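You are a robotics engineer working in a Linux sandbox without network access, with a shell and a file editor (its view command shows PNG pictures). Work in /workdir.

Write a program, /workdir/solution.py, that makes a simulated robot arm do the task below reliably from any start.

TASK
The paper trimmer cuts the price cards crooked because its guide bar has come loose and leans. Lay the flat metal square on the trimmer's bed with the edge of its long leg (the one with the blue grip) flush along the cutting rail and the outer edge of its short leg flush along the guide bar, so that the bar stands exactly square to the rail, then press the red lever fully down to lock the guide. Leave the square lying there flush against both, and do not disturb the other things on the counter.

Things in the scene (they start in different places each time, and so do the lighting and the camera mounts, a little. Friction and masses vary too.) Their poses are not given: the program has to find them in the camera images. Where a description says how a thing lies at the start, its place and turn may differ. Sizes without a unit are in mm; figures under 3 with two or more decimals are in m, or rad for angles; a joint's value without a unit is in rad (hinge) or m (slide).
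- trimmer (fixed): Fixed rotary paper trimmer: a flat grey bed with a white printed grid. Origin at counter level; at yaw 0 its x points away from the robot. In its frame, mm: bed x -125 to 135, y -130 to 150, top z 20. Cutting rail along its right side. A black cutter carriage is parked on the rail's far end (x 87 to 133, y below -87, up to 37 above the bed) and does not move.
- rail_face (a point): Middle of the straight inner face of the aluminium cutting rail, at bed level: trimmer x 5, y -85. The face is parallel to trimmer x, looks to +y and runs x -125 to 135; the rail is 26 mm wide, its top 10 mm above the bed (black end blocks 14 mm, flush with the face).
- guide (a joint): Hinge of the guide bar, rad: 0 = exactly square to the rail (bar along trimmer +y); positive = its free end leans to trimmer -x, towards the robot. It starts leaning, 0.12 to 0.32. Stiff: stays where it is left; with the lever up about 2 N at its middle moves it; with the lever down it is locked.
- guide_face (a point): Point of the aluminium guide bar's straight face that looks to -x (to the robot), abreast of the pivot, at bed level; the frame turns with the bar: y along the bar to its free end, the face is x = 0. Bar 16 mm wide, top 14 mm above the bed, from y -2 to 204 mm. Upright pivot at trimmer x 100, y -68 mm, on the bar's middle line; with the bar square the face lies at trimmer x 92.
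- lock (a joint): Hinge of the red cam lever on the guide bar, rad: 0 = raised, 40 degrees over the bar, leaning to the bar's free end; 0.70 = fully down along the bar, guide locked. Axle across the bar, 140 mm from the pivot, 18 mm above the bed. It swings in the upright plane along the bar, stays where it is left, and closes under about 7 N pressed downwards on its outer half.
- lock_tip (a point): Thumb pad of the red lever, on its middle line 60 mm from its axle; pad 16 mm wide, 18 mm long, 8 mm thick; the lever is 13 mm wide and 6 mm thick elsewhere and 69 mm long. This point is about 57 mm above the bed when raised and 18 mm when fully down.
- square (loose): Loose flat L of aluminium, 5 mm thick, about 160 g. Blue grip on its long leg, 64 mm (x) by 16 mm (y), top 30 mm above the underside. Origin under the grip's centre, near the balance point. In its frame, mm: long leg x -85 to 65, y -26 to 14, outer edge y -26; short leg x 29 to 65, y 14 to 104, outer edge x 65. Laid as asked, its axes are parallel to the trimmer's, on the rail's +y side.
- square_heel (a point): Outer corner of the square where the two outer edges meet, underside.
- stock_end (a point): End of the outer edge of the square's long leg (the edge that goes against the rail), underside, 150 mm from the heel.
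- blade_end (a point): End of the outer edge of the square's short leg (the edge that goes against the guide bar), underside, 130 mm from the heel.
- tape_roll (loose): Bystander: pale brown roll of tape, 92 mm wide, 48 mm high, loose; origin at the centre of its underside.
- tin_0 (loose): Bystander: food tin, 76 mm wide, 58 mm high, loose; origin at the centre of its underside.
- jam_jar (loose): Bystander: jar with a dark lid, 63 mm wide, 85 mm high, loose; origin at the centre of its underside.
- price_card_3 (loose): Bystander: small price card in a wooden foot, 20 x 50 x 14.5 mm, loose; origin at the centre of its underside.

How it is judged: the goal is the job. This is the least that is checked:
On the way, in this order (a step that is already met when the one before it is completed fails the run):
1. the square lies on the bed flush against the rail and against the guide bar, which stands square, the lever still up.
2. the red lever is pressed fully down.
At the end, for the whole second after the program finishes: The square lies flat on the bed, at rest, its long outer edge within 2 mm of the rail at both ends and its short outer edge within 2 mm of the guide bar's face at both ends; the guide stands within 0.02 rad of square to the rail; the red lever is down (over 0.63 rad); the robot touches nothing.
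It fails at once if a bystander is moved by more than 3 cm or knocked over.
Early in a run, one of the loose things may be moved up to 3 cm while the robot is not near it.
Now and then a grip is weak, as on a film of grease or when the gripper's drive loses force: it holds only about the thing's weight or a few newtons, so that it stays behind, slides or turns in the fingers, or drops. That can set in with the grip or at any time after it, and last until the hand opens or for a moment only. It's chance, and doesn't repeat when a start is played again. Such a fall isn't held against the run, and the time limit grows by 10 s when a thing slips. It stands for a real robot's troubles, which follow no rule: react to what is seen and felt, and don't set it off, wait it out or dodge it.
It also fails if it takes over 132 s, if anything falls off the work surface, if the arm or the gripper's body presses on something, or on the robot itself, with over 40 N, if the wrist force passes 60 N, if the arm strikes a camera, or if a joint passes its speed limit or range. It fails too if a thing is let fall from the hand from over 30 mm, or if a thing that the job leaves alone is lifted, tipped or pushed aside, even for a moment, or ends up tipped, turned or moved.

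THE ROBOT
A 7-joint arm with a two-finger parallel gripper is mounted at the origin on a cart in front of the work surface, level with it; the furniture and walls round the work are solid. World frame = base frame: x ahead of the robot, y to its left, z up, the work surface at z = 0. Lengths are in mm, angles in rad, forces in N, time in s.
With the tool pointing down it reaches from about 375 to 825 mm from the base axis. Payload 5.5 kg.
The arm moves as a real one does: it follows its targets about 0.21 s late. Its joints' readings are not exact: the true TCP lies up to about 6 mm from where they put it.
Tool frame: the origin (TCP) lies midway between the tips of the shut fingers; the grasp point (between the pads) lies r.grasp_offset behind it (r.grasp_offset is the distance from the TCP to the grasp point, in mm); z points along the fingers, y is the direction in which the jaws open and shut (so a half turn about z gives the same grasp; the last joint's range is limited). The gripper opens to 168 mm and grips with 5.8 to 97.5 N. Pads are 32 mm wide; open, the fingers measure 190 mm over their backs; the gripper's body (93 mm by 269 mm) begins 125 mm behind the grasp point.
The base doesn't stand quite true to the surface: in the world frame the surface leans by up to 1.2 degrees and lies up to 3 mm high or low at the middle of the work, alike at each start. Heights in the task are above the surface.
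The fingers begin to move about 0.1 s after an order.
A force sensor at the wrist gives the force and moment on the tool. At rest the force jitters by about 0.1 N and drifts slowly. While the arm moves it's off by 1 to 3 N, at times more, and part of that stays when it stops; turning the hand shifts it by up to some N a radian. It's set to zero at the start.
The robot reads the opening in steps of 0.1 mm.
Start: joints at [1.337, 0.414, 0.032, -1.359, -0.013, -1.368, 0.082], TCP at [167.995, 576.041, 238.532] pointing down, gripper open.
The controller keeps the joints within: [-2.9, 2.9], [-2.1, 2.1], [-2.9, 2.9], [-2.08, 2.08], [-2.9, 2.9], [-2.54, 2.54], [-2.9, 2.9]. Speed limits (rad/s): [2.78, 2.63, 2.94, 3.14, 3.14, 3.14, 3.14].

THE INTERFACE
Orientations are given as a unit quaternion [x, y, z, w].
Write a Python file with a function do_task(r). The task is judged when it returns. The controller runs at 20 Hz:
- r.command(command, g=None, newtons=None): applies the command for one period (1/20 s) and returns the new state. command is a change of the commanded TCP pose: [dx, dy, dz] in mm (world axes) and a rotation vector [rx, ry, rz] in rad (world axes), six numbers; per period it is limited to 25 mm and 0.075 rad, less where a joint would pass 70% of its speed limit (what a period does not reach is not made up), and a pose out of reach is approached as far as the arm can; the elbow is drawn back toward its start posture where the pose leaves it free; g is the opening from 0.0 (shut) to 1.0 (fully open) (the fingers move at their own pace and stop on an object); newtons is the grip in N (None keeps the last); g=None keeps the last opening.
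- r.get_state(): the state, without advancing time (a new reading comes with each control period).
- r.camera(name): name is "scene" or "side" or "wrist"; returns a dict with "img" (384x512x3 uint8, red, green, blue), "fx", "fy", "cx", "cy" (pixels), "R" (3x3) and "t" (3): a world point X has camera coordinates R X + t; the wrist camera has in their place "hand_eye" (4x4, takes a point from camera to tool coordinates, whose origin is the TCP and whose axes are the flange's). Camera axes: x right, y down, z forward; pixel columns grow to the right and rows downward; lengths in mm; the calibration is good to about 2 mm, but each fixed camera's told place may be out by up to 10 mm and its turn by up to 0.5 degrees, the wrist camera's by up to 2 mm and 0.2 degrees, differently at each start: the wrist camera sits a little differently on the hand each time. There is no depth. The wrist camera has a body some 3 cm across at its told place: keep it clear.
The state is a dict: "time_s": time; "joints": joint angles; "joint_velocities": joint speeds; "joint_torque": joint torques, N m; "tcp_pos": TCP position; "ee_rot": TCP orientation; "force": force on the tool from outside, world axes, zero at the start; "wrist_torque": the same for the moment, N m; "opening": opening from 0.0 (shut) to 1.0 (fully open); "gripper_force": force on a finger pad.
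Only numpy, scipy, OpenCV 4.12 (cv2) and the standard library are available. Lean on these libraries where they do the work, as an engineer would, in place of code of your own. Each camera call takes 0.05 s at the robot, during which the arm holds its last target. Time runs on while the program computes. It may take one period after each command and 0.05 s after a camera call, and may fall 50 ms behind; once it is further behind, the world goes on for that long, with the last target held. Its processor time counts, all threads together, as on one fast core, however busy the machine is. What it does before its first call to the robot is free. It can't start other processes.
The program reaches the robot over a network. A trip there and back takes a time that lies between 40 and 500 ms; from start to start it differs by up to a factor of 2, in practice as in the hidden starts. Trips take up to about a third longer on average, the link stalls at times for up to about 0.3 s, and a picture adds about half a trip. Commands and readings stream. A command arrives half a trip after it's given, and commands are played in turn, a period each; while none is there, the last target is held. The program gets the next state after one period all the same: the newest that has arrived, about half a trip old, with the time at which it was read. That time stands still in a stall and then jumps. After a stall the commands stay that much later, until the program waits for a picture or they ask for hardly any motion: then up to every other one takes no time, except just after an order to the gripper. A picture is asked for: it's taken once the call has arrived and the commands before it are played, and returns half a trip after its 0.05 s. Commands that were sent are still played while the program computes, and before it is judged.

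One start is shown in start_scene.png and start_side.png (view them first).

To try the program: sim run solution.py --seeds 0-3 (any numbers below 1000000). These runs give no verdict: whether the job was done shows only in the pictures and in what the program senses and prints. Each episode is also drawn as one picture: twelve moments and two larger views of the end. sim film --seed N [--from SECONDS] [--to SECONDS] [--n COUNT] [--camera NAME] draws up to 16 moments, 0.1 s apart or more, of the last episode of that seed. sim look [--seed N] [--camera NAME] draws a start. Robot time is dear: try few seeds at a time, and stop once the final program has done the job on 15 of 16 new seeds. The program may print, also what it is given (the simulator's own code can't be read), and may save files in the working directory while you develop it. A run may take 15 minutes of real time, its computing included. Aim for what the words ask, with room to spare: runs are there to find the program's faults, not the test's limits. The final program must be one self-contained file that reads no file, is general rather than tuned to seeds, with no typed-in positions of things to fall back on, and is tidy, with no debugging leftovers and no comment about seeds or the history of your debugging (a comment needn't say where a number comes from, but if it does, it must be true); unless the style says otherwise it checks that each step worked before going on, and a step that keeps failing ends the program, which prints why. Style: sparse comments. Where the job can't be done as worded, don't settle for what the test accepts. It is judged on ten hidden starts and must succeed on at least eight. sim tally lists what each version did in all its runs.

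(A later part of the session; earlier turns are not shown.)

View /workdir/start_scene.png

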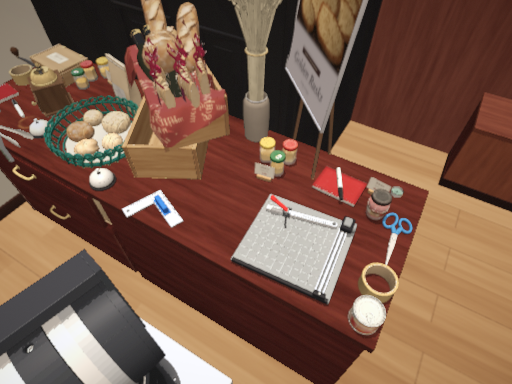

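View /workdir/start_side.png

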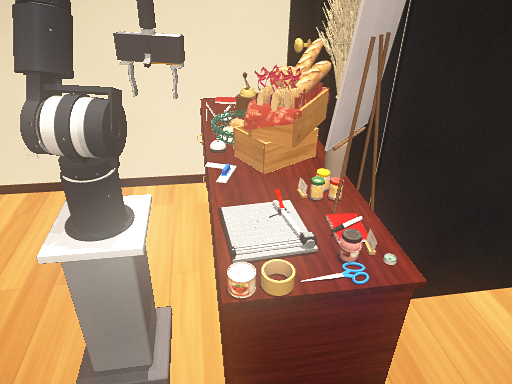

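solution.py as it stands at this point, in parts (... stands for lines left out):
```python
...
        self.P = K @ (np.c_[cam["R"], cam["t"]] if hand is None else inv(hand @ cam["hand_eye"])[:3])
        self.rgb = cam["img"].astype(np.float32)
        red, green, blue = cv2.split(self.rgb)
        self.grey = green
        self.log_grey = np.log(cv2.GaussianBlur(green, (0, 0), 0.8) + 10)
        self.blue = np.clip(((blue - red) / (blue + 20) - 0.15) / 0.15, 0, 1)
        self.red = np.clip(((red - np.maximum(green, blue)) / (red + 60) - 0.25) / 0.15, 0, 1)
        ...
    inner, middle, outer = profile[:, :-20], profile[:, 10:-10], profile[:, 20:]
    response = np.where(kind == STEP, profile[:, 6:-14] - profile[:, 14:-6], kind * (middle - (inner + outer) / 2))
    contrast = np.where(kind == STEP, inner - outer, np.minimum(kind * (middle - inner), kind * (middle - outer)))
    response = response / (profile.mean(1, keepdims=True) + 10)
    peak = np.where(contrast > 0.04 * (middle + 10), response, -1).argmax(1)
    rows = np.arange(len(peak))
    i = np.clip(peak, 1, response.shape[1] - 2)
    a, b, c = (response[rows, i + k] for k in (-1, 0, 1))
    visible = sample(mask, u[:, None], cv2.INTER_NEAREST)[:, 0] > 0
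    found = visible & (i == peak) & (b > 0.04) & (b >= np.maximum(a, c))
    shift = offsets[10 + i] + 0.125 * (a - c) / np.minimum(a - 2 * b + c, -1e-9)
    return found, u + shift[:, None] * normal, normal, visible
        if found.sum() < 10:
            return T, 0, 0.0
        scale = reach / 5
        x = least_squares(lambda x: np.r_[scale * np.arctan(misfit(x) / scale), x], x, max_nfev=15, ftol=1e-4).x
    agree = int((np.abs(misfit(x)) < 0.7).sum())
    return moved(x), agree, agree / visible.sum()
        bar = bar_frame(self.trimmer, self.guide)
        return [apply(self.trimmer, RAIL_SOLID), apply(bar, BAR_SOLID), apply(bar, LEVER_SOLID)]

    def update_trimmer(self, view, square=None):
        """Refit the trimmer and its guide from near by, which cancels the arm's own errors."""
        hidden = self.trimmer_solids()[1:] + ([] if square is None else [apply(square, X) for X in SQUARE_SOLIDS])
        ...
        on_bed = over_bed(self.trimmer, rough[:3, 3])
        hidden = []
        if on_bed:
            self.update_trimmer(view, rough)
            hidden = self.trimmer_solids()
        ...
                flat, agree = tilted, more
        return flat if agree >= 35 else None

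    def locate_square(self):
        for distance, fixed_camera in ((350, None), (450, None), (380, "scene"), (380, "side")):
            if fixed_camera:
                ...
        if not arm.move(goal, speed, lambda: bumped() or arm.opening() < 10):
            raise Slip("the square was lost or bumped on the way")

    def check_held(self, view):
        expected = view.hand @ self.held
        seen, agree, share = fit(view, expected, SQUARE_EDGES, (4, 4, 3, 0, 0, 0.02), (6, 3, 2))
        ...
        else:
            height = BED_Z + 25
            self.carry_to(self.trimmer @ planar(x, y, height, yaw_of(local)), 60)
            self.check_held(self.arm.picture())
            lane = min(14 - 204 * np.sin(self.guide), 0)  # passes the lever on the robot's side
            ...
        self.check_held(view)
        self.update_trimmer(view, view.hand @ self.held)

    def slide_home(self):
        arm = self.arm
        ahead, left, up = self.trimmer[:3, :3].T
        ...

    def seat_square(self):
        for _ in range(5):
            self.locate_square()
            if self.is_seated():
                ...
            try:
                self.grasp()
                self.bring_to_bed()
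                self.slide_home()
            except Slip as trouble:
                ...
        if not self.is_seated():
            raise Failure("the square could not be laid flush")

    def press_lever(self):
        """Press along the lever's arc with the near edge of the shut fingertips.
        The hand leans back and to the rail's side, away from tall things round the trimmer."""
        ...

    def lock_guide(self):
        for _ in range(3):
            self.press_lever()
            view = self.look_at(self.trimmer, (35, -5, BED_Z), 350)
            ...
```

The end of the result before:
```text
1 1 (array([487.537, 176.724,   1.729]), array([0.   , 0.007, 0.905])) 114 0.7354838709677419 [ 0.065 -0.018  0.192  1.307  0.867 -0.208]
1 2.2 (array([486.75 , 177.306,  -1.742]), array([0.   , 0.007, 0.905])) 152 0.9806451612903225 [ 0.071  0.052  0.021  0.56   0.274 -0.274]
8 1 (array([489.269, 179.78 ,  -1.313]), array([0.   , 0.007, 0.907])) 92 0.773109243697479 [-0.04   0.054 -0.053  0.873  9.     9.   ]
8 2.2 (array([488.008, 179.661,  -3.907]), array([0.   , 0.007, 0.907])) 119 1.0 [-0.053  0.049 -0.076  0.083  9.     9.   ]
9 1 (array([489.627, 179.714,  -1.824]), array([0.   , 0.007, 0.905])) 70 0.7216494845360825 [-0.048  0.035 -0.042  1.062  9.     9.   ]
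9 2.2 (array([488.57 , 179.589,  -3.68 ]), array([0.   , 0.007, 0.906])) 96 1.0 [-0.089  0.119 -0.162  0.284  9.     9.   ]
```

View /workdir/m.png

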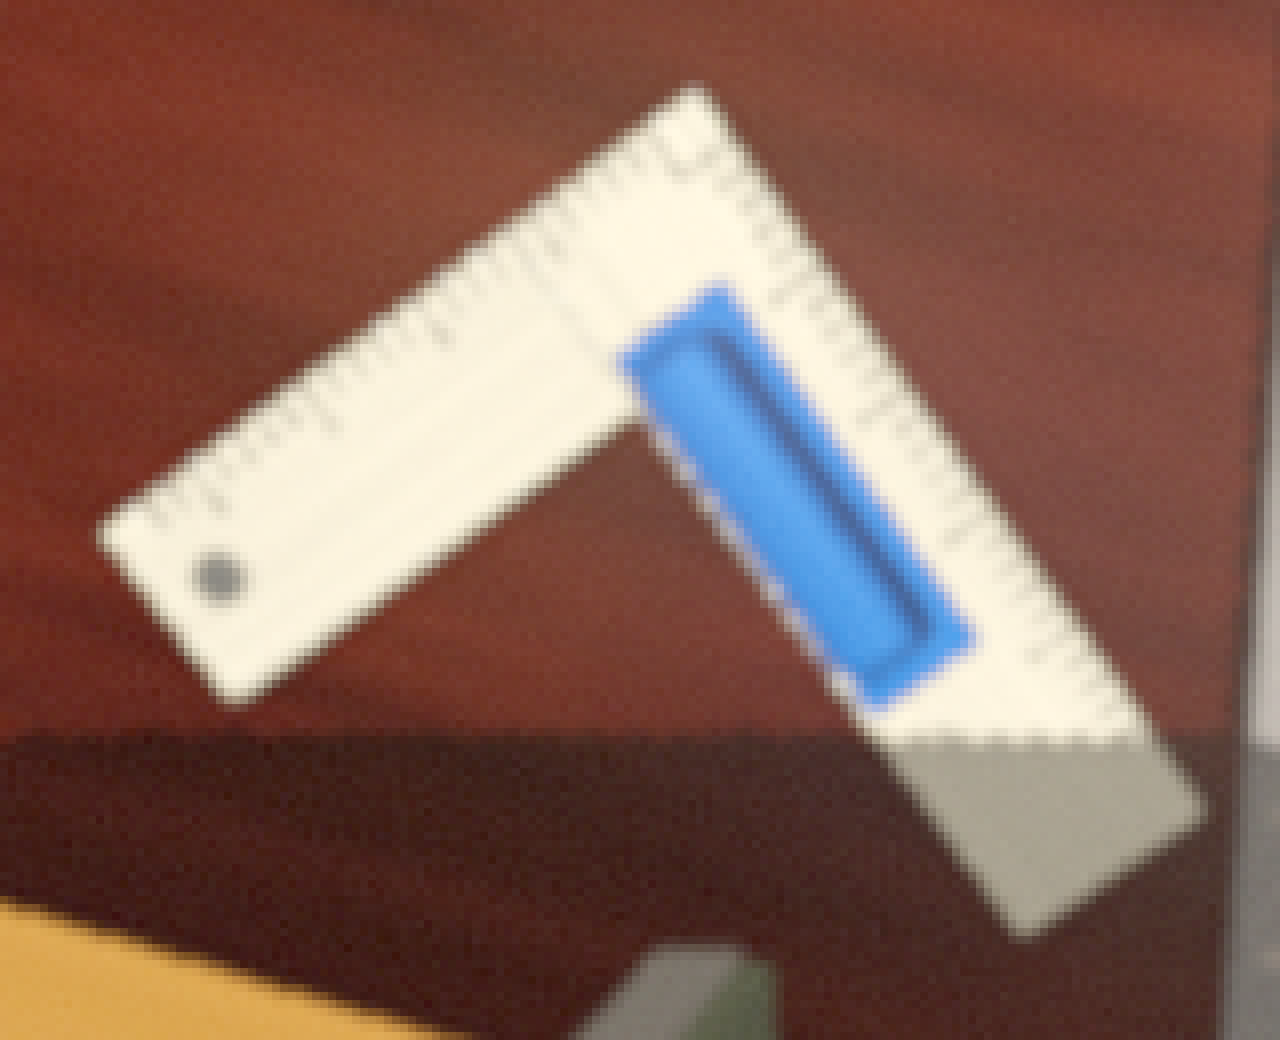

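```bash
cd /workdir; python3 - <<'E'
s=open('solution.py').read()
s=s.replace("self.grey = green\n","self.grey = 255 * (green / 255) ** 2.2  # in linear light, blur does not shift an edge\n")
s=s.replace("keepdims=True) + 10)","keepdims=True) + 3)").replace("contrast > 0.04 * (middle + 10)","contrast > 0.07 * (middle + 3)").replace("(b > 0.04)","(b > 0.07)")
s=s.replace("x = least_squares(lambda x: np.r_[scale * np.arctan(misfit(x) / scale), x], x, max_nfev=15, ftol=1e-4).x",
"x = x + least_squares(lambda d: np.r_[scale * np.arctan(misfit(x + d) / scale), x + d], 0 * x, max_nfev=20).x")
open('solution.py','w').write(s)
E
cat > rec.txt <<'E'

import pickle
np.set_printoptions(precision=3,suppress=True,linewidth=150)
_do=do_task
class Rec:
    def __init__(s,r): s.r=r;s.S=[];s.V=[];s.grasp_offset=r.grasp_offset;s.tag=''
    def get_state(s): return s.r.get_state()
    def command(s,c,g=None,n=None):
        st=s.r.command(c,g,n);s.S.append((np.array(c),st,s.tag));return st
    def camera(s,n):
        c=s.r.camera(n);s.V.append((n,c,len(s.S)));return c
def pp(T): return None if T is None else np.r_[T[:3,3].round(1),Rotation.from_matrix(T[:3,:3]).as_euler('xyz')]
def wrap(cls,name,after=None):
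    f=getattr(cls,name)
    def g(self,*a,**k):
        R=self.r;old=R.tag;R.tag=name;t0=R.get_state()['time_s']
        try:
            o=f(self,*a,**k)
            if after: print('   %.1f-%.1f'%(t0,R.get_state()['time_s']),name,*after(self,o))
            return o
        finally: R.tag=old
    setattr(cls,name,g)
wrap(Arm,'touch',lambda s,o:(o,))
wrap(Job,'survey',lambda s,o:(pp(s.trimmer),))
wrap(Job,'locate_square',lambda s,o:(pp(s.square),pp(inv(s.trimmer)@s.square)))
wrap(Job,'update_trimmer',lambda s,o:(o,pp(s.trimmer),round(s.guide,4)))
wrap(Job,'grasp',lambda s,o:(pp(inv(s.held)),round(s.arm.opening(),1),s.arm.state['joints'][3].round(2)))
wrap(Job,'check_held',lambda s,o:(pp(inv(s.held)),))
wrap(Job,'slide_home',lambda s,o:(pp(inv(s.trimmer)@s.arm.measured()@s.held),s.arm.state['force']))
for n in('press_lever','let_go','put_down','carry_to'): wrap(Job,n)
def do_task(r):
    R=Rec(r)
    try: _do(R)
    finally:
        k=int(abs(R.V[0][1]['t'][0])*1000)
        print('rec',k,'min j4',min(s['joints'][3] for _,s,_ in R.S));pickle.dump((R.V,R.S),open('/workdir/d/r_%d.pkl'%k,'wb'))
E
cat solution.py rec.txt > dev.py; sim run dev.py --seeds 1
```

```text
seed 1: ran (47.83 s, 0.42 s of it while the program computed)
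  peaks (forces smoothed over 0.04 s; joint_speed as a share of its limit): {'wrist_N': 39.97, 'joint_speed': 0.25}
  printed:
      4.4 s  trimmer found, guide at 0.183 rad
       0.0-4.5 survey [542.3   -46.4    -0.3    -0.007   0.002   0.219]
       4.5-7.1 locate_square [486.2   180.4    -2.3    -0.004   0.006   0.909] [ -5.6  233.6   -0.3    0.     0.     0.69]
       7.1-10.4 grasp [-7.3    0.    15.5    3.141 -0.152  0.   ] 15.9 -1.98
       12.3-12.3 check_held [-7.    -0.2   17.1    3.141 -0.152 -0.001]
       16.5-16.5 check_held [-7.    -0.3   18.1    3.141 -0.152  0.   ]
       16.5-16.6 update_trimmer True [541.7   -45.2    -2.4    -0.007   0.002   0.221] 0.1809
       16.8-20.2 touch True
       20.5-23.8 touch True
       25.6-28.6 touch True
       28.6-30.6 touch True
       16.6-31.0 slide_home [ 26.2   -58.3    18.9     0.002   0.003  -0.001] [-23.391   4.517  18.109]
       34.4-34.4 update_trimmer True [540.7   -44.3    -1.8    -0.007   0.002   0.222] -0.0043
       32.5-34.4 locate_square [580.4   -96.     18.6    -0.007   0.002   0.218] [ 27.3   -59.3    20.     -0.      0.     -0.004]
     34.4 s  gaps to the rail [ 0.  -0.5], to the bar [-0.2 -0.1] mm, guide -0.004 rad
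       46.2-46.2 update_trimmer True [540.5   -45.3    -2.     -0.007   0.002   0.221] -0.0059
     46.2 s  lever -0.03 rad above the bar
     46.2 s  gaps to the rail [-0.2 -0.4], to the bar [-0.4  0.1] mm, guide -0.006 rad
     46.2 s  done
    rec 268129 min j4 -1.9903945462167667
seed 1 drawn, picture: /workdir/pics/film_4_1.png
1 run
```

View /workdir/pics/film_4_1.png

```bash
cd /workdir; cat > tr.py <<'E'
import pickle,sys,numpy as np,cv2
from scipy.spatial.transform import Rotation as Ro
np.set_printoptions(precision=2,suppress=True,linewidth=170,floatmode='fixed')
V,S=pickle.load(open(f'd/r_{sys.argv[1]}.pkl','rb'));t0,t1,yaw=map(float,sys.argv[2:5]);st=int(sys.argv[5])
R=Ro.from_euler('z',yaw).as_matrix();p=S[0][1]['tcp_pos'].copy();o=None
for i,(c,s,tag) in enumerate(S):
    p=p+c[:3]
    if t0<=s['time_s']<=t1 and i%st==0:
        if o is None:o=p.copy()
        print('%.2f'%s['time_s'],tag[:5],(p-o)@R,(s['tcp_pos']-o)@R,s['force']@R,s['wrist_torque']@R,'%.1f %.0f'%(s['opening']*168,s['gripper_force']))
I=[c['img'][:300,:,::-1] for n,c,k in V if n=='wrist'];I+=[I[0]*0]*(-len(I)%3)
cv2.imwrite('m.png',np.vstack([np.hstack(I[k:k+3]) for k in range(0,len(I),3)]))
E
python3 tr.py 268129 16.5 32.5 .22 2;python3 tr.py 268129 37.5 45 .22 3
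```

View /workdir/m.png

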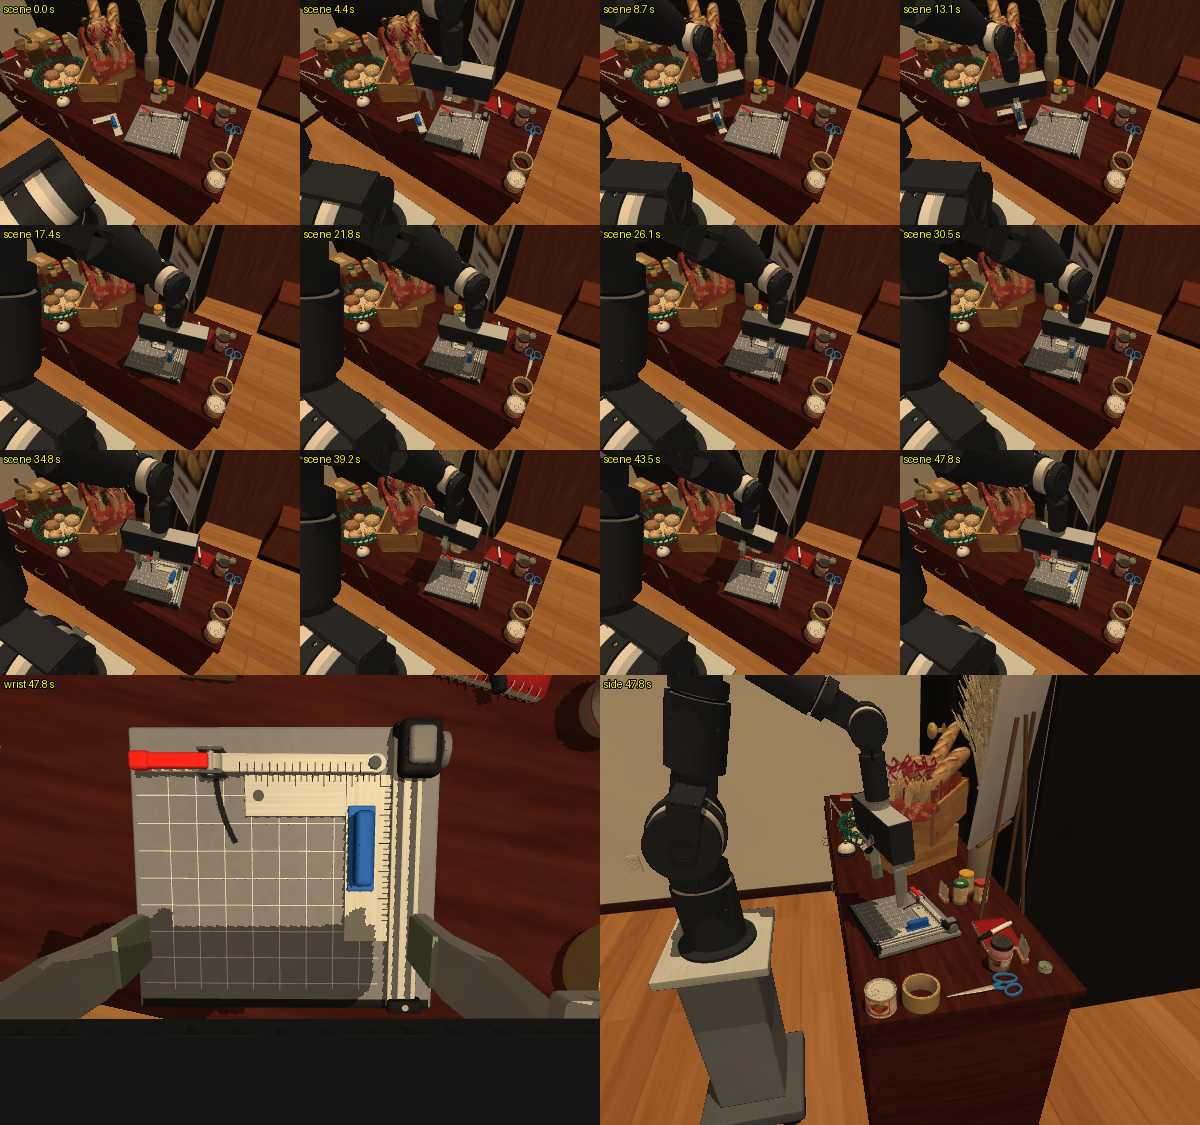

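```text
16.62 slide [0.00 0.00 0.00] [ 1.34 -0.32  1.38] [-3.07  0.72 -1.28] [ 0.00  0.40 -0.00] 15.9 25
16.71 slide [ 0.02  0.70 -2.26] [ 0.80 -0.09  1.19] [-3.55  0.66 -1.50] [ 0.01  0.41 -0.00] 15.9 25
16.81 slide [ 0.02  1.13 -3.66] [0.50 0.05 1.04] [-3.53  0.69 -1.38] [-0.00  0.41 -0.01] 15.9 25
16.90 touch [ 0.02  1.13 -3.66] [0.38 0.09 0.97] [-3.26  0.49 -1.51] [-0.00  0.41 -0.01] 15.9 25
16.98 touch [ 0.02  1.13 -3.66] [0.28 0.08 0.95] [-3.58  0.39 -1.26] [-0.00  0.42 -0.01] 15.9 25
17.00 touch [ 0.02  1.13 -3.66] [0.26 0.08 0.94] [-3.45  0.54 -1.25] [-0.00  0.41 -0.01] 15.9 25
17.10 touch [ 0.02  1.13 -3.66] [0.32 0.07 0.77] [-3.38  0.60 -1.34] [-0.02  0.39 -0.02] 15.9 25
17.29 touch [ 0.02  1.13 -3.66] [ 0.55  0.95 -1.09] [-3.21  0.21 -1.68] [ 0.00  0.42 -0.02] 15.9 25
17.39 touch [ 0.02  1.13 -3.66] [ 0.48  1.27 -1.93] [-3.12  0.12 -2.10] [ 0.00  0.42 -0.01] 15.9 25
17.51 touch [ 0.02  1.13 -3.66] [ 0.39  1.26 -2.55] [-3.06  0.34 -2.00] [-0.01  0.41 -0.02] 15.9 25
17.62 touch [ 0.02  1.13 -3.66] [ 0.19  1.29 -3.06] [-3.29  0.72 -1.63] [ 0.00  0.41 -0.01] 15.9 25
17.71 touch [ 0.02  1.13 -3.66] [-0.00  1.37 -3.50] [-3.02  0.86 -1.94] [0.00 0.41 0.01] 15.9 25
17.79 touch [ 0.02  1.13 -3.81] [-0.17  1.44 -3.82] [-3.05  0.80 -1.70] [-0.01  0.41 -0.00] 15.9 25
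17.91 touch [ 0.02  1.13 -4.11] [-0.11  1.43 -3.71] [-3.05  0.80 -1.49] [ 0.01  0.41 -0.01] 15.9 25
17.99 touch [ 0.02  1.13 -4.41] [ 0.04  1.40 -3.44] [-3.33  0.77 -1.57] [0.00 0.40 0.00] 15.9 25
18.09 touch [ 0.02  1.13 -4.71] [ 0.18  1.38 -3.21] [-3.14  0.41 -1.40] [-0.01  0.41 -0.01] 15.9 25
18.18 touch [ 0.02  1.12 -5.01] [ 0.20  1.36 -3.14] [-3.32  0.44 -1.48] [-0.00  0.41 -0.01] 15.9 25
18.27 touch [ 0.02  1.12 -5.31] [ 0.20  1.36 -3.15] [-3.15  0.45 -1.51] [-0.00  0.40 -0.01] 15.9 25
18.32 touch [ 0.02  1.12 -5.61] [ 0.21  1.37 -3.20] [-3.33  0.52 -1.38] [-0.00  0.41 -0.01] 15.9 25
18.43 touch [ 0.02  1.12 -5.91] [ 0.22  1.38 -3.38] [-3.46  0.60 -1.24] [-0.01  0.40 -0.01] 15.9 25
18.56 touch [ 0.02  1.12 -6.21] [ 0.19  1.37 -3.75] [-3.62  0.30 -1.61] [-0.00  0.41 -0.02] 15.9 25
18.68 touch [ 0.02  1.11 -6.51] [ 0.18  1.37 -4.09] [-3.25  0.22 -1.54] [-0.01  0.40 -0.02] 15.9 25
18.73 touch [ 0.02  1.11 -6.81] [ 0.18  1.36 -4.26] [-3.29  0.00 -1.50] [-0.01  0.41 -0.01] 15.9 25
18.83 touch [ 0.02  1.11 -7.11] [ 0.19  1.36 -4.55] [-3.44  0.57 -1.48] [-0.01  0.41 -0.02] 15.9 25
18.93 touch [ 0.02  1.11 -7.41] [ 0.19  1.36 -4.84] [-3.27  0.09 -1.22] [-0.01  0.41 -0.01] 15.9 25
19.10 touch [ 0.02  1.11 -7.71] [ 0.19  1.36 -5.34] [-3.15  0.28 -1.64] [-0.00  0.41 -0.03] 15.9 25
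19.21 touch [ 0.02  1.10 -8.01] [ 0.20  1.35 -5.66] [-3.35  0.12 -1.53] [-0.00  0.41 -0.01] 15.9 25
19.31 touch [ 0.02  1.10 -8.31] [ 0.19  1.35 -5.96] [-2.91 -0.08 -1.46] [-0.00  0.42 -0.02] 15.9 25
19.41 touch [ 0.02  1.10 -8.61] [ 0.19  1.35 -6.26] [-2.94  0.08 -1.62] [-0.00  0.40 -0.02] 15.9 25
19.50 touch [ 0.01  1.10 -8.91] [ 0.19  1.34 -6.54] [-3.21  0.23 -1.33] [ 0.01  0.40 -0.02] 15.9 25
19.59 touch [ 0.01  1.09 -9.21] [ 0.19  1.34 -6.81] [-3.26 -0.08 -1.59] [-0.00  0.41 -0.01] 15.9 25
19.68 touch [ 0.01  1.09 -9.51] [ 0.19  1.35 -7.06] [-3.62  0.25 -1.37] [ 0.00  0.41 -0.02] 15.9 25
19.77 touch [ 0.01  1.09 -9.81] [ 0.19  1.34 -7.35] [-3.24 -0.11 -1.85] [ 0.00  0.41 -0.01] 15.9 25
19.88 touch [  0.01   1.09 -10.11] [ 0.23  1.32 -7.52] [-5.53  1.80  9.24] [0.37 0.60 0.04] 15.9 25
20.00 touch [  0.01   1.09 -10.01] [ 0.51  1.14 -7.53] [-5.82  1.93 11.85] [0.39 0.60 0.08] 15.9 25
20.08 touch [ 0.02  1.10 -8.57] [ 0.69  1.03 -7.53] [-6.76  2.29 16.14] [0.50 0.65 0.12] 15.9 25
20.19 touch [ 0.02  1.11 -7.68] [ 0.91  0.90 -7.55] [-7.61  3.01 21.37] [0.67 0.72 0.16] 15.9 25
20.29 slide [ 0.02  1.11 -7.34] [ 1.11  0.78 -7.56] [-8.38  3.55 26.30] [0.81 0.79 0.20] 15.9 25
20.42 slide [ 0.02  1.11 -6.78] [ 1.36  0.63 -7.57] [-9.29  4.38 32.85] [1.02 0.87 0.25] 15.9 25
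20.47 touch [ 0.02  1.11 -6.68] [ 1.46  0.58 -7.57] [-9.65  4.18 34.17] [1.05 0.88 0.26] 15.9 25
20.57 touch [ 0.02  1.11 -6.68] [ 1.51  0.55 -7.55] [-6.88  2.33 22.83] [0.59 0.59 0.20] 15.9 25
20.71 touch [ 0.02  1.11 -6.68] [ 1.36  0.67 -7.47] [-2.70 -0.09  1.26] [-0.05  0.33  0.00] 15.9 25
20.77 touch [ 0.02  1.11 -6.68] [ 1.30  0.71 -7.37] [-3.22 -0.17  0.09] [-0.07  0.40 -0.01] 15.9 25
20.87 touch [ 0.02  1.11 -6.68] [ 1.35  0.67 -7.07] [-3.62 -0.12 -1.78] [ 0.00  0.43 -0.02] 15.9 25
21.00 touch [ 0.02  1.11 -6.68] [ 1.46  0.60 -6.44] [-3.13  0.54 -1.54] [-0.00  0.41 -0.00] 15.9 25
21.12 touch [ 0.02  1.11 -6.68] [ 1.00  0.90 -6.16] [-3.28  0.24 -1.63] [0.00 0.41 0.00] 15.9 25
21.19 touch [ 0.02  1.11 -6.68] [ 0.90  0.99 -6.07] [-3.07  0.26 -1.75] [ 0.00  0.42 -0.01] 15.9 25
21.29 touch [ 0.02  1.11 -6.68] [ 0.57  1.14 -6.14] [-2.93  0.51 -1.63] [ 0.01  0.41 -0.00] 15.9 25
21.41 touch [ 0.02  1.11 -6.68] [ 0.31  1.27 -6.21] [-3.17  0.38 -1.60] [-0.01  0.41 -0.01] 15.9 25
21.49 touch [ 0.02  0.81 -6.68] [ 0.28  1.28 -6.19] [-3.32  0.48 -1.58] [-0.01  0.41 -0.01] 15.9 25
21.59 touch [ 0.02  0.51 -6.68] [ 0.27  1.30 -6.17] [-3.07  0.43 -1.40] [ 0.00  0.42 -0.01] 15.9 25
21.71 touch [ 0.02  0.21 -6.68] [ 0.22  1.33 -6.16] [-3.33  0.45 -1.36] [-0.01  0.41 -0.01] 15.9 25
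21.82 touch [ 0.02 -0.09 -6.67] [ 0.17  1.37 -6.16] [-2.95  0.48 -1.27] [-0.00  0.41 -0.00] 15.9 25
21.92 touch [ 0.02 -0.39 -6.67] [ 0.12  1.38 -6.17] [-3.26  0.54 -1.37] [ 0.01  0.40 -0.00] 15.9 25
22.00 touch [ 0.02 -0.69 -6.67] [ 0.11  1.34 -6.17] [-3.25  0.41 -1.44] [-0.00  0.40 -0.01] 15.9 25
22.06 touch [ 0.02 -0.99 -6.67] [ 0.11  1.24 -6.16] [-3.25  0.44 -1.60] [-0.00  0.40 -0.01] 15.9 25
22.16 touch [ 0.02 -1.29 -6.66] [ 0.12  0.97 -6.17] [-3.05  0.52 -1.56] [-0.00  0.40 -0.00] 15.9 25
22.21 touch [ 0.02 -1.59 -6.66] [ 0.10  0.82 -6.17] [-3.06  0.45 -1.55] [-0.00  0.41 -0.02] 15.9 25
22.30 touch [ 0.02 -1.89 -6.66] [ 0.08  0.54 -6.19] [-3.04  0.42 -1.24] [-0.00  0.40 -0.00] 15.9 25
22.45 touch [ 0.02 -2.19 -6.66] [ 0.05  0.10 -6.22] [-3.16  0.37 -1.57] [-0.00  0.40 -0.01] 15.9 25
22.50 touch [ 0.02 -2.49 -6.66] [ 0.04 -0.04 -6.23] [-3.43  0.47 -1.24] [ 0.00  0.40 -0.02] 15.9 25
22.60 touch [ 0.02 -2.79 -6.65] [ 0.02 -0.33 -6.25] [-3.23  0.86 -1.09] [ 0.00  0.40 -0.01] 15.9 25
22.77 touch [ 0.02 -3.09 -6.65] [-0.02 -0.84 -6.29] [-2.85  0.60 -1.27] [ 0.00  0.41 -0.01] 15.9 25
22.89 touch [ 0.03 -3.39 -6.65] [-0.06 -1.18 -6.32] [-2.71  0.86 -1.33] [-0.01  0.40  0.00] 15.9 25
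22.99 touch [ 0.03 -3.69 -6.65] [-0.09 -1.48 -6.34] [-2.95  0.70 -1.21] [-0.01  0.39 -0.00] 15.9 25
23.10 touch [ 0.03 -3.99 -6.64] [-0.16 -1.78 -6.37] [-3.00  0.85 -1.30] [-0.02  0.36 -0.01] 15.9 25
23.20 touch [ 0.03 -4.29 -6.64] [-0.42 -1.94 -6.44] [-2.93  0.82 -1.31] [-0.01  0.40 -0.01] 15.9 25
23.32 touch [ 0.03 -4.59 -6.64] [-0.47 -2.28 -6.48] [-3.23  0.72 -1.34] [0.08 0.40 0.02] 15.9 25
23.40 touch [ 0.03 -4.89 -6.64] [-0.47 -2.35 -6.52] [-2.62  1.82 -1.23] [0.40 0.28 0.15] 15.9 25
23.50 touch [ 0.03 -5.19 -6.64] [-0.59 -2.38 -6.59] [-2.94  3.50 -1.04] [0.80 0.29 0.20] 15.9 25
23.62 touch [ 0.03 -5.49 -6.63] [-0.65 -2.42 -6.67] [-2.51  5.84 -0.45] [1.51 0.21 0.31] 15.9 25
23.67 touch [ 0.03 -5.34 -6.64] [-0.67 -2.43 -6.70] [-2.52  6.82 -0.36] [1.79 0.18 0.34] 15.9 25
23.77 touch [ 0.03 -3.60 -6.65] [-0.72 -2.45 -6.76] [-2.05  7.92 -0.20] [2.10 0.12 0.37] 15.9 25
23.84 touch [ 0.02 -2.53 -6.66] [-0.75 -2.47 -6.81] [-2.12  8.58 -0.06] [2.34 0.09 0.41] 15.9 25
23.94 slide [ 0.02 -2.32 -6.66] [-0.80 -2.49 -6.88] [-1.54  9.85 -0.06] [2.66 0.04 0.43] 15.9 25
24.08 slide [ 0.02 -1.99 -6.66] [-0.87 -2.52 -6.98] [-1.70 11.45  0.19] [ 3.13 -0.05  0.49] 15.9 25
24.18 slide [ 0.10 -1.93 -6.66] [-0.92 -2.53 -7.04] [-2.00 12.43  0.69] [ 3.40 -0.03  0.53] 15.9 25
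24.23 slide [ 0.70 -1.93 -6.66] [-0.91 -2.53 -7.02] [-2.93 11.50 -0.72] [3.15 0.27 0.46] 15.9 25
24.33 slide [ 1.88 -1.93 -6.66] [-0.86 -2.56 -6.85] [-4.33 11.44 -3.57] [3.29 0.80 0.38] 15.9 25
24.49 slide [ 3.58 -1.93 -6.67] [-0.45 -2.56 -6.25] [-4.49 12.59 -3.59] [3.51 0.99 0.56] 15.9 25
24.60 slide [ 5.72 -1.92 -6.67] [-0.20 -2.55 -5.93] [-4.96 12.00 -3.38] [3.37 0.97 0.58] 15.9 25
24.69 slide [ 8.19 -1.92 -6.68] [-0.01 -2.52 -5.75] [-4.75 11.09 -3.00] [3.06 0.97 0.57] 15.9 25
24.79 slide [10.90 -1.92 -6.68] [ 0.11 -2.48 -5.73] [-4.84  9.60 -1.94] [2.62 0.96 0.51] 15.9 25
24.87 slide [13.70 -1.91 -6.69] [ 0.20 -2.45 -5.74] [-4.72  8.01 -1.74] [2.17 0.85 0.45] 15.9 25
24.97 slide [16.47 -1.91 -6.69] [ 0.29 -2.42 -5.75] [-4.27  6.40 -1.88] [1.73 0.77 0.38] 15.9 25
25.11 slide [19.07 -1.90 -6.70] [ 1.37 -2.42 -5.37] [-4.41  7.29 -1.62] [2.02 0.88 0.45] 15.9 25
25.20 slide [21.39 -1.90 -6.70] [ 3.53 -2.42 -4.47] [-4.57  7.86 -1.54] [2.15 0.86 0.49] 15.9 25
25.26 slide [23.32 -1.90 -6.71] [ 4.96 -2.42 -4.19] [-4.75  8.38 -1.45] [2.29 0.91 0.51] 15.9 25
25.36 slide [24.77 -1.90 -6.71] [ 7.28 -2.43 -4.19] [-6.61  8.45 -1.32] [2.27 1.48 0.53] 15.9 25
25.49 slide [25.66 -1.90 -6.71] [10.10 -2.43 -4.51] [-6.92  8.75 -1.97] [2.48 1.48 0.58] 15.9 25
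25.55 slide [25.97 -1.90 -6.71] [11.60 -2.43 -4.57] [-6.84  8.67 -2.49] [2.55 1.50 0.59] 15.9 25
25.65 touch [25.97 -1.90 -6.71] [14.24 -2.43 -4.62] [-7.11  9.51 -1.86] [2.62 1.51 0.62] 15.9 25
25.79 touch [25.97 -1.90 -6.71] [17.72 -2.42 -4.64] [-7.15  9.49 -2.16] [2.62 1.49 0.61] 15.9 25
25.88 touch [25.97 -1.90 -6.71] [19.71 -2.41 -4.65] [-6.65  9.37 -1.92] [2.51 1.46 0.59] 15.9 25
26.02 touch [25.97 -1.90 -6.71] [22.07 -2.38 -4.60] [-6.57  7.82 -1.50] [2.20 1.41 0.50] 15.9 25
26.12 touch [25.97 -1.90 -6.71] [23.35 -2.35 -4.53] [-6.35  6.44 -2.22] [1.86 1.33 0.42] 15.9 25
26.18 touch [25.97 -1.90 -6.71] [23.93 -2.33 -4.46] [-6.13  5.90 -2.06] [1.57 1.25 0.35] 15.9 25
26.32 touch [25.97 -1.90 -6.71] [24.59 -2.27 -4.30] [-5.34  3.55 -2.02] [0.90 1.14 0.20] 15.9 25
26.42 touch [25.97 -1.90 -6.71] [25.10 -2.26 -4.44] [-5.58  2.02 -1.18] [0.53 0.97 0.13] 15.9 25
26.52 touch [25.97 -1.90 -6.71] [25.38 -2.14 -5.04] [-4.47  0.09 -1.44] [-0.04  0.81  0.11] 15.9 25
26.56 touch [26.12 -1.90 -6.71] [25.39 -2.01 -5.33] [-5.02 -0.08 -1.95] [-0.06  0.82  0.11] 15.9 25
26.60 touch [26.42 -1.89 -6.71] [25.39 -1.81 -5.60] [-4.64  0.37 -1.80] [-0.05  0.80  0.10] 15.9 25
26.70 touch [26.72 -1.89 -6.71] [25.49 -1.33 -5.99] [-5.25  0.06 -1.36] [-0.10  0.91  0.12] 15.9 25
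26.80 touch [27.02 -1.89 -6.71] [25.71 -0.93 -6.08] [-5.31 -0.30 -1.28] [-0.13  0.92  0.11] 15.9 25
26.98 touch [27.32 -1.89 -6.71] [26.00 -0.83 -6.18] [-5.25  0.95 -1.43] [0.11 0.99 0.23] 15.9 25
27.12 touch [27.62 -1.89 -6.71] [26.45 -1.39 -6.17] [-5.00  0.58 -1.29] [0.09 0.94 0.21] 15.9 25
27.16 touch [27.92 -1.89 -6.71] [26.51 -1.51 -6.17] [-4.76  0.55 -1.61] [0.10 0.94 0.21] 15.9 25
27.26 touch [28.22 -1.89 -6.71] [26.64 -1.65 -6.21] [-5.19  0.43 -1.69] [0.11 0.95 0.21] 15.9 25
27.40 touch [28.52 -1.89 -6.72] [26.80 -1.65 -6.27] [-4.87  0.68 -1.44] [0.10 0.91 0.19] 15.9 25
27.48 touch [28.82 -1.89 -6.72] [26.88 -1.62 -6.30] [-5.00  0.37 -1.35] [0.06 0.90 0.18] 15.9 25
27.57 touch [29.12 -1.89 -6.72] [26.96 -1.60 -6.34] [-4.96  0.32 -1.39] [0.01 0.90 0.16] 15.9 25
27.66 touch [29.42 -1.89 -6.72] [27.04 -1.56 -6.38] [-5.21 -0.01 -1.56] [-0.02  0.89  0.15] 15.9 25
27.79 touch [29.72 -1.89 -6.72] [27.21 -1.49 -6.43] [-5.40  0.17 -1.30] [-0.05  0.96  0.13] 15.9 25
27.91 touch [30.02 -1.89 -6.72] [28.06 -1.58 -6.10] [-5.37  0.60 -1.74] [0.06 1.27 0.20] 15.9 25
28.01 touch [30.32 -1.89 -6.72] [28.08 -1.69 -6.26] [-8.85  1.04 -0.61] [0.20 2.01 0.20] 15.9 25
28.04 touch [30.62 -1.89 -6.72] [28.09 -1.72 -6.34] [-9.15  1.08 -0.74] [0.18 2.11 0.19] 15.9 25
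28.14 touch [30.92 -1.89 -6.72] [28.14 -1.82 -6.52] [-11.58   1.16  -0.32] [0.28 2.82 0.20] 15.9 25
28.30 touch [31.22 -1.89 -6.72] [28.19 -1.90 -6.74] [-14.72   1.51   0.25] [0.37 3.71 0.20] 15.9 25
28.42 touch [30.37 -1.89 -6.72] [28.24 -1.97 -6.91] [-17.02   1.63  -0.17] [0.40 4.18 0.18] 15.9 25
28.51 touch [28.99 -1.89 -6.72] [28.24 -1.98 -7.02] [-17.71   1.43   1.55] [0.40 4.41 0.19] 15.9 25
28.61 touch [28.76 -1.89 -6.72] [28.29 -1.99 -7.10] [-18.52   1.06   0.94] [0.32 4.68 0.16] 15.9 25
28.71 touch [28.76 -1.89 -6.72] [28.29 -1.99 -7.16] [-20.12   1.50   1.60] [0.35 4.90 0.15] 15.9 25
28.79 touch [28.76 -1.89 -6.72] [28.34 -1.99 -7.24] [-20.04   1.09   1.20] [0.25 5.11 0.11] 15.9 25
28.88 touch [28.76 -1.89 -6.72] [28.33 -1.99 -7.30] [-20.98   1.29   2.05] [0.31 5.22 0.12] 15.9 25
28.90 touch [28.76 -1.89 -6.72] [28.34 -2.00 -7.30] [-21.03   1.60   2.21] [0.35 5.28 0.13] 15.9 25
29.00 touch [28.76 -1.89 -6.72] [28.34 -2.05 -7.33] [-20.76   2.64   2.06] [0.58 5.25 0.22] 15.9 25
29.17 touch [28.76 -1.89 -6.72] [28.33 -2.12 -7.40] [-22.07   4.33   3.05] [1.00 5.53 0.39] 15.9 25
29.30 touch [28.76 -1.89 -6.72] [28.29 -2.13 -7.49] [-20.31   4.00   3.44] [0.89 4.87 0.37] 15.9 25
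29.41 touch [28.76 -1.89 -6.72] [28.27 -2.13 -7.56] [-20.04   4.08   4.27] [0.88 4.70 0.34] 15.9 25
29.51 touch [28.76 -1.89 -6.72] [28.25 -2.13 -7.61] [-19.87   4.05   5.15] [0.90 4.63 0.33] 15.9 25
29.61 touch [28.76 -2.04 -6.71] [28.24 -2.13 -7.66] [-19.95   3.99   6.16] [0.91 4.58 0.31] 15.9 25
29.70 touch [28.76 -2.19 -6.71] [28.23 -2.13 -7.69] [-20.38   4.34   7.20] [0.97 4.58 0.30] 15.9 25
29.76 touch [28.76 -2.34 -6.71] [28.22 -2.13 -7.71] [-20.99   4.63   8.84] [1.08 4.65 0.32] 15.9 25
29.86 touch [28.76 -2.49 -6.71] [28.23 -2.13 -7.72] [-22.82   5.98  14.93] [1.42 4.95 0.38] 15.9 25
30.00 touch [28.76 -2.64 -6.71] [28.23 -2.14 -7.74] [-25.60   7.94  22.00] [1.94 5.40 0.45] 15.9 25
30.11 touch [28.76 -2.79 -6.71] [28.24 -2.14 -7.73] [-26.21   8.30  20.32] [2.06 5.56 0.47] 15.9 25
30.19 touch [28.76 -2.94 -6.71] [28.24 -2.14 -7.73] [-26.35   8.85  20.86] [2.21 5.57 0.49] 15.9 25
30.25 touch [28.76 -3.09 -6.71] [28.25 -2.15 -7.74] [-27.44  10.13  22.91] [2.50 5.82 0.52] 15.9 25
30.41 touch [28.76 -2.68 -6.71] [28.26 -2.16 -7.74] [-28.24  11.87  25.53] [2.94 5.96 0.62] 15.9 25
30.50 touch [28.76 -2.02 -6.71] [28.26 -2.16 -7.75] [-27.82  12.56  26.15] [3.11 5.83 0.65] 15.9 25
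30.60 slide [28.76 -1.90 -6.81] [28.26 -2.16 -7.75] [-28.28  13.64  27.54] [3.39 5.93 0.69] 15.9 25
30.69 slide [28.76 -1.91 -7.37] [28.26 -2.17 -7.75] [-28.35  14.14  28.17] [3.53 5.87 0.71] 15.9 25
30.81 slide [28.76 -1.91 -7.72] [28.26 -2.17 -7.75] [-28.47  14.14  27.60] [3.56 5.93 0.70] 15.9 25
30.91 slide [28.76 -1.91 -7.72] [28.25 -2.17 -7.75] [-26.12  12.82  25.26] [3.21 5.45 0.65] 15.9 25
30.94 slide [28.76 -1.91 -7.72] [28.24 -2.16 -7.74] [-24.67  11.87  21.21] [2.92 5.15 0.63] 15.9 25
31.04 slide [28.76 -1.91 -7.72] [28.24 -2.16 -7.73] [-21.84   9.51  18.11] [2.31 4.47 0.55] 15.9 25
31.21 let_g [28.76 -1.91 -7.72] [28.24 -2.15 -7.75] [-21.93   8.75  24.40] [2.07 4.30 0.51] 15.9 25
31.31 let_g [28.76 -1.91 -7.72] [28.24 -2.14 -7.75] [-22.64   8.03  27.38] [1.94 4.32 0.48] 15.9 25
31.41 let_g [28.76 -1.91 -7.72] [28.24 -2.14 -7.76] [-23.13   7.61  29.72] [1.88 4.41 0.46] 15.9 25
31.49 let_g [28.76 -1.91 -7.72] [28.24 -2.14 -7.76] [-24.15   7.70  31.46] [1.84 4.51 0.44] 15.9 25
31.50 let_g [28.76 -1.91 -7.72] [28.24 -2.13 -7.76] [-24.17   7.64  31.90] [1.84 4.50 0.44] 15.9 25
31.60 let_g [28.76 -1.91 -7.72] [29.48 -2.54 -7.66] [-5.66  1.38 -1.34] [0.10 0.62 0.00] 18.3 0
31.79 let_g [28.76 -1.91 -6.96] [30.79 -2.14 -7.78] [-3.34  0.44 -0.07] [ 0.02  0.32 -0.00] 35.5 0
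31.89 let_g [28.76 -1.91 -1.17] [29.84 -1.80 -7.97] [-3.23  0.94 -0.54] [ 0.04  0.33 -0.01] 35.9 0
32.02 let_g [28.76 -1.91  9.27] [29.36 -1.89 -7.50] [-3.29  0.75 -0.37] [ 0.01  0.34 -0.01] 36.0 0
32.08 let_g [28.76 -1.91 22.28] [29.30 -1.97 -7.25] [-3.22  0.57 -0.54] [0.02 0.34 0.00] 36.0 0
32.18 let_g [28.76 -1.91 35.30] [29.26 -1.88 -7.12] [-3.28  0.63 -0.29] [ 0.02  0.33 -0.01] 36.0 0
32.31 let_g [28.76 -1.91 45.74] [29.48 -1.87 -6.69] [-3.42  0.73 -0.42] [ 0.02  0.34 -0.01] 36.0 0
32.40 let_g [28.76 -1.91 51.53] [28.89 -1.77 -4.77] [-2.40  0.27 -1.66] [-0.01  0.26 -0.01] 36.0 0
32.50 locat [28.76 -1.91 52.28] [26.53 -0.60  0.97] [-4.22  0.82 -1.55] [ 0.03  0.43 -0.01] 36.0 0
37.56 press [0.00 0.00 0.00] [0.36 0.20 4.44] [-3.22  0.19 -0.79] [-0.39  0.47 -0.01] 0.5 0
37.73 press [-0.01 -0.02 -2.67] [0.30 0.22 4.32] [-3.25  0.28 -0.95] [-0.38  0.48 -0.02] 0.5 0
37.89 press [-0.01 -0.03 -4.44] [0.19 0.26 4.01] [-3.32  0.28 -0.70] [-0.37  0.47 -0.01] 0.5 0
38.02 press [-0.01  1.78 -6.10] [0.34 0.19 3.08] [-3.68  0.06 -0.57] [-0.38  0.47 -0.02] 0.5 0
38.11 press [-0.01  3.52 -7.82] [0.19 0.20 1.81] [-3.80  0.26 -1.05] [-0.38  0.47 -0.02] 0.5 0
38.31 press [-0.01  5.20 -9.59] [ 0.11  0.48 -1.74] [-3.22 -0.30 -0.98] [-0.39  0.49 -0.02] 0.5 0
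38.47 press [ -0.01   6.82 -11.40] [ 0.15  0.68 -4.03] [-3.84  3.14  3.49] [0.65 0.38 0.13] 0.5 2
38.53 press [ -0.01   8.37 -13.27] [ 0.25  0.68 -4.74] [-3.16  0.45  1.27] [-0.22  0.46  0.02] 0.5 1
38.77 press [ -0.01   9.85 -15.18] [ 0.15  1.98 -7.61] [-2.99 -0.38  0.83] [-0.50  0.37 -0.06] 0.5 1
38.92 press [ -0.01  11.26 -17.13] [ 0.07  4.49 -9.44] [-3.42 -1.39 -0.69] [-0.79  0.42 -0.11] 0.5 1
38.92 press [ -0.01  12.59 -19.12] [ 0.07  4.49 -9.44] [-3.42 -1.39 -0.69] [-0.79  0.42 -0.11] 0.5 1
39.23 press [ -0.01  13.85 -21.15] [  0.08   8.70 -13.18] [-3.30 -0.47  0.30] [-0.64  0.45 -0.07] 0.5 0
39.36 press [ -0.01  15.04 -23.21] [  0.04   9.63 -14.31] [-3.39 -0.62 -0.40] [-0.64  0.42 -0.06] 0.5 0
39.53 press [ -0.01  16.15 -25.30] [  0.22  10.42 -15.02] [-3.97 -0.99  0.35] [-0.62  0.58 -0.03] 0.5 0
39.69 press [ -0.01  17.19 -27.43] [  0.19  11.56 -16.76] [-3.57 -1.32 -0.07] [-0.66  0.52 -0.05] 0.5 0
39.77 press [ -0.01  18.14 -29.57] [  0.17  12.20 -17.77] [-3.25 -0.82  0.11] [-0.65  0.51 -0.05] 0.5 0
39.93 press [ -0.02  19.02 -31.75] [  0.16  13.55 -20.01] [-3.56 -1.58 -0.02] [-0.67  0.46 -0.06] 0.5 0
40.15 press [ -0.02  19.81 -33.94] [  0.21  15.55 -22.95] [-3.53 -0.46 -0.16] [-0.66  0.44 -0.06] 0.5 1
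40.27 press [ -0.02  20.53 -36.14] [  0.20  16.39 -24.68] [-3.28 -1.26 -0.04] [-0.70  0.46 -0.08] 0.5 1
40.42 press [ -0.02  20.82 -37.14] [  0.19  17.22 -26.79] [-3.08 -1.56  0.35] [-0.80  0.45 -0.09] 0.5 1
40.57 press [ -0.02  21.03 -37.89] [  0.19  17.94 -28.79] [-3.52 -2.14  0.23] [-0.89  0.44 -0.12] 0.5 1
40.73 press [ -0.02  21.24 -38.65] [  0.24  19.17 -31.20] [-3.62 -2.94  0.43] [-1.06  0.46 -0.14] 0.5 1
40.90 press [ -0.03  21.43 -39.41] [  0.26  19.95 -33.59] [-3.48 -2.59  2.12] [-1.14  0.48 -0.13] 0.5 2
40.97 press [ -0.03  21.62 -40.17] [  0.26  20.23 -34.55] [-2.99 -3.41  2.25] [-1.23  0.37 -0.18] 0.5 2
41.20 press [ -0.03  21.79 -40.93] [  0.32  20.85 -36.78] [-2.56 -4.32  2.47] [-1.42  0.18 -0.25] 0.5 2
41.28 press [ -0.03  21.95 -41.69] [  0.20  20.99 -37.25] [-3.01 -4.46  2.33] [-1.56  0.34 -0.24] 0.5 2
41.46 press [ -0.03  22.11 -42.46] [  0.23  21.27 -38.15] [-3.09 -4.33  3.02] [-1.47  0.16 -0.24] 0.5 2
41.61 press [ -0.03  22.21 -42.96] [  0.19  21.49 -38.96] [-2.82 -4.23  2.18] [-1.48  0.16 -0.24] 0.5 2
41.78 press [ -0.03  22.21 -43.44] [  0.21  21.76 -39.87] [-3.24 -4.91  2.88] [-1.64  0.22 -0.27] 0.5 2
41.95 press [ -0.03  22.20 -43.92] [  0.30  22.14 -40.70] [-3.06 -5.26  2.80] [-1.73  0.23 -0.28] 0.5 2
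42.07 press [ -0.03  22.20 -44.40] [  0.21  22.27 -41.32] [-2.82 -4.60  2.21] [-1.58  0.15 -0.26] 0.5 2
42.17 press [ -0.03  22.19 -44.87] [  0.19  22.36 -41.81] [-4.02 -5.09  2.79] [-1.67  0.44 -0.25] 0.5 2
42.37 press [ -0.04  22.19 -45.35] [  0.38  22.39 -42.54] [-3.65 -5.23  5.57] [-1.61  0.24 -0.26] 0.5 4
42.51 press [ -0.04  22.19 -45.83] [  0.50  22.38 -42.80] [-4.43 -5.35  8.87] [-1.49  0.37 -0.22] 0.5 5
42.67 press [ -0.04  22.18 -46.30] [  0.70  22.31 -43.11] [-5.40 -5.31 11.81] [-1.36  0.35 -0.20] 0.5 7
42.81 press [ -0.04  22.18 -46.78] [  0.80  22.33 -43.34] [-6.36 -6.05 15.27] [-1.29  0.50 -0.17] 0.5 9
42.99 press [ -0.04  22.18 -47.26] [  0.92  22.36 -43.63] [-8.38 -5.88 20.60] [-1.03  0.68 -0.10] 0.5 11
43.14 press [ -0.03  22.22 -41.36] [  1.02  22.39 -43.86] [-9.60 -5.53 25.23] [-0.79  0.84 -0.03] 0.5 13
43.25 press [  0.00  22.34 -25.65] [  1.08  22.40 -44.02] [-10.58  -5.22  28.44] [-0.61  0.96  0.03] 0.5 15
43.38 press [ 0.04 22.48 -5.43] [  1.17  22.43 -44.22] [-11.92  -5.36  32.60] [-0.39  1.09  0.10] 0.5 17
43.60 press [ 0.08 22.61 12.49] [  2.55  22.26 -44.28] [-4.46 -5.78 29.84] [-0.55 -0.79 -0.25] 0.5 16
43.73 press [ 0.10 22.68 22.07] [  2.26  22.56 -43.86] [ -1.17 -15.22  18.43] [-3.61 -1.09 -0.85] 0.5 11
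43.90  [-0.44 22.23 22.80] [ -3.35  27.76 -33.89] [-4.53  0.04 -2.81] [-0.36  0.58  0.02] 0.5 0
44.04  [-8.28 15.52 23.67] [ -0.32  26.26 -12.74] [-3.20  0.93 -0.36] [-0.39  0.45 -0.02] 0.5 0
44.19  [-24.55   1.59  25.47] [ 1.32 23.83  8.03] [-3.08 -0.51 -0.02] [-0.39  0.46 -0.02] 0.5 0
44.28  [-47.13 -17.72  27.97] [ 1.39 23.51 16.18] [-4.32  0.82 -0.44] [-0.37  0.47 -0.01] 0.5 0
44.50  [-73.07 -39.93  30.84] [-0.71 22.30 21.97] [-2.96  1.12 -1.19] [-0.33  0.48  0.00] 27.8 0
44.62  [-99.02 -62.13  33.71] [-3.75 17.32 24.18] [-1.33  0.71  0.23] [-0.32  0.34 -0.03] 54.9 0
44.79  [-121.60  -81.45   36.21] [-20.43   4.13  25.64] [-1.96 -0.26 -0.84] [-0.27  0.40 -0.00] 91.4 0
44.92  [-137.86  -95.37   38.01] [-39.01 -11.40  27.78] [-2.97  0.25 -1.76] [-0.25  0.38 -0.01] 120.7 0
```

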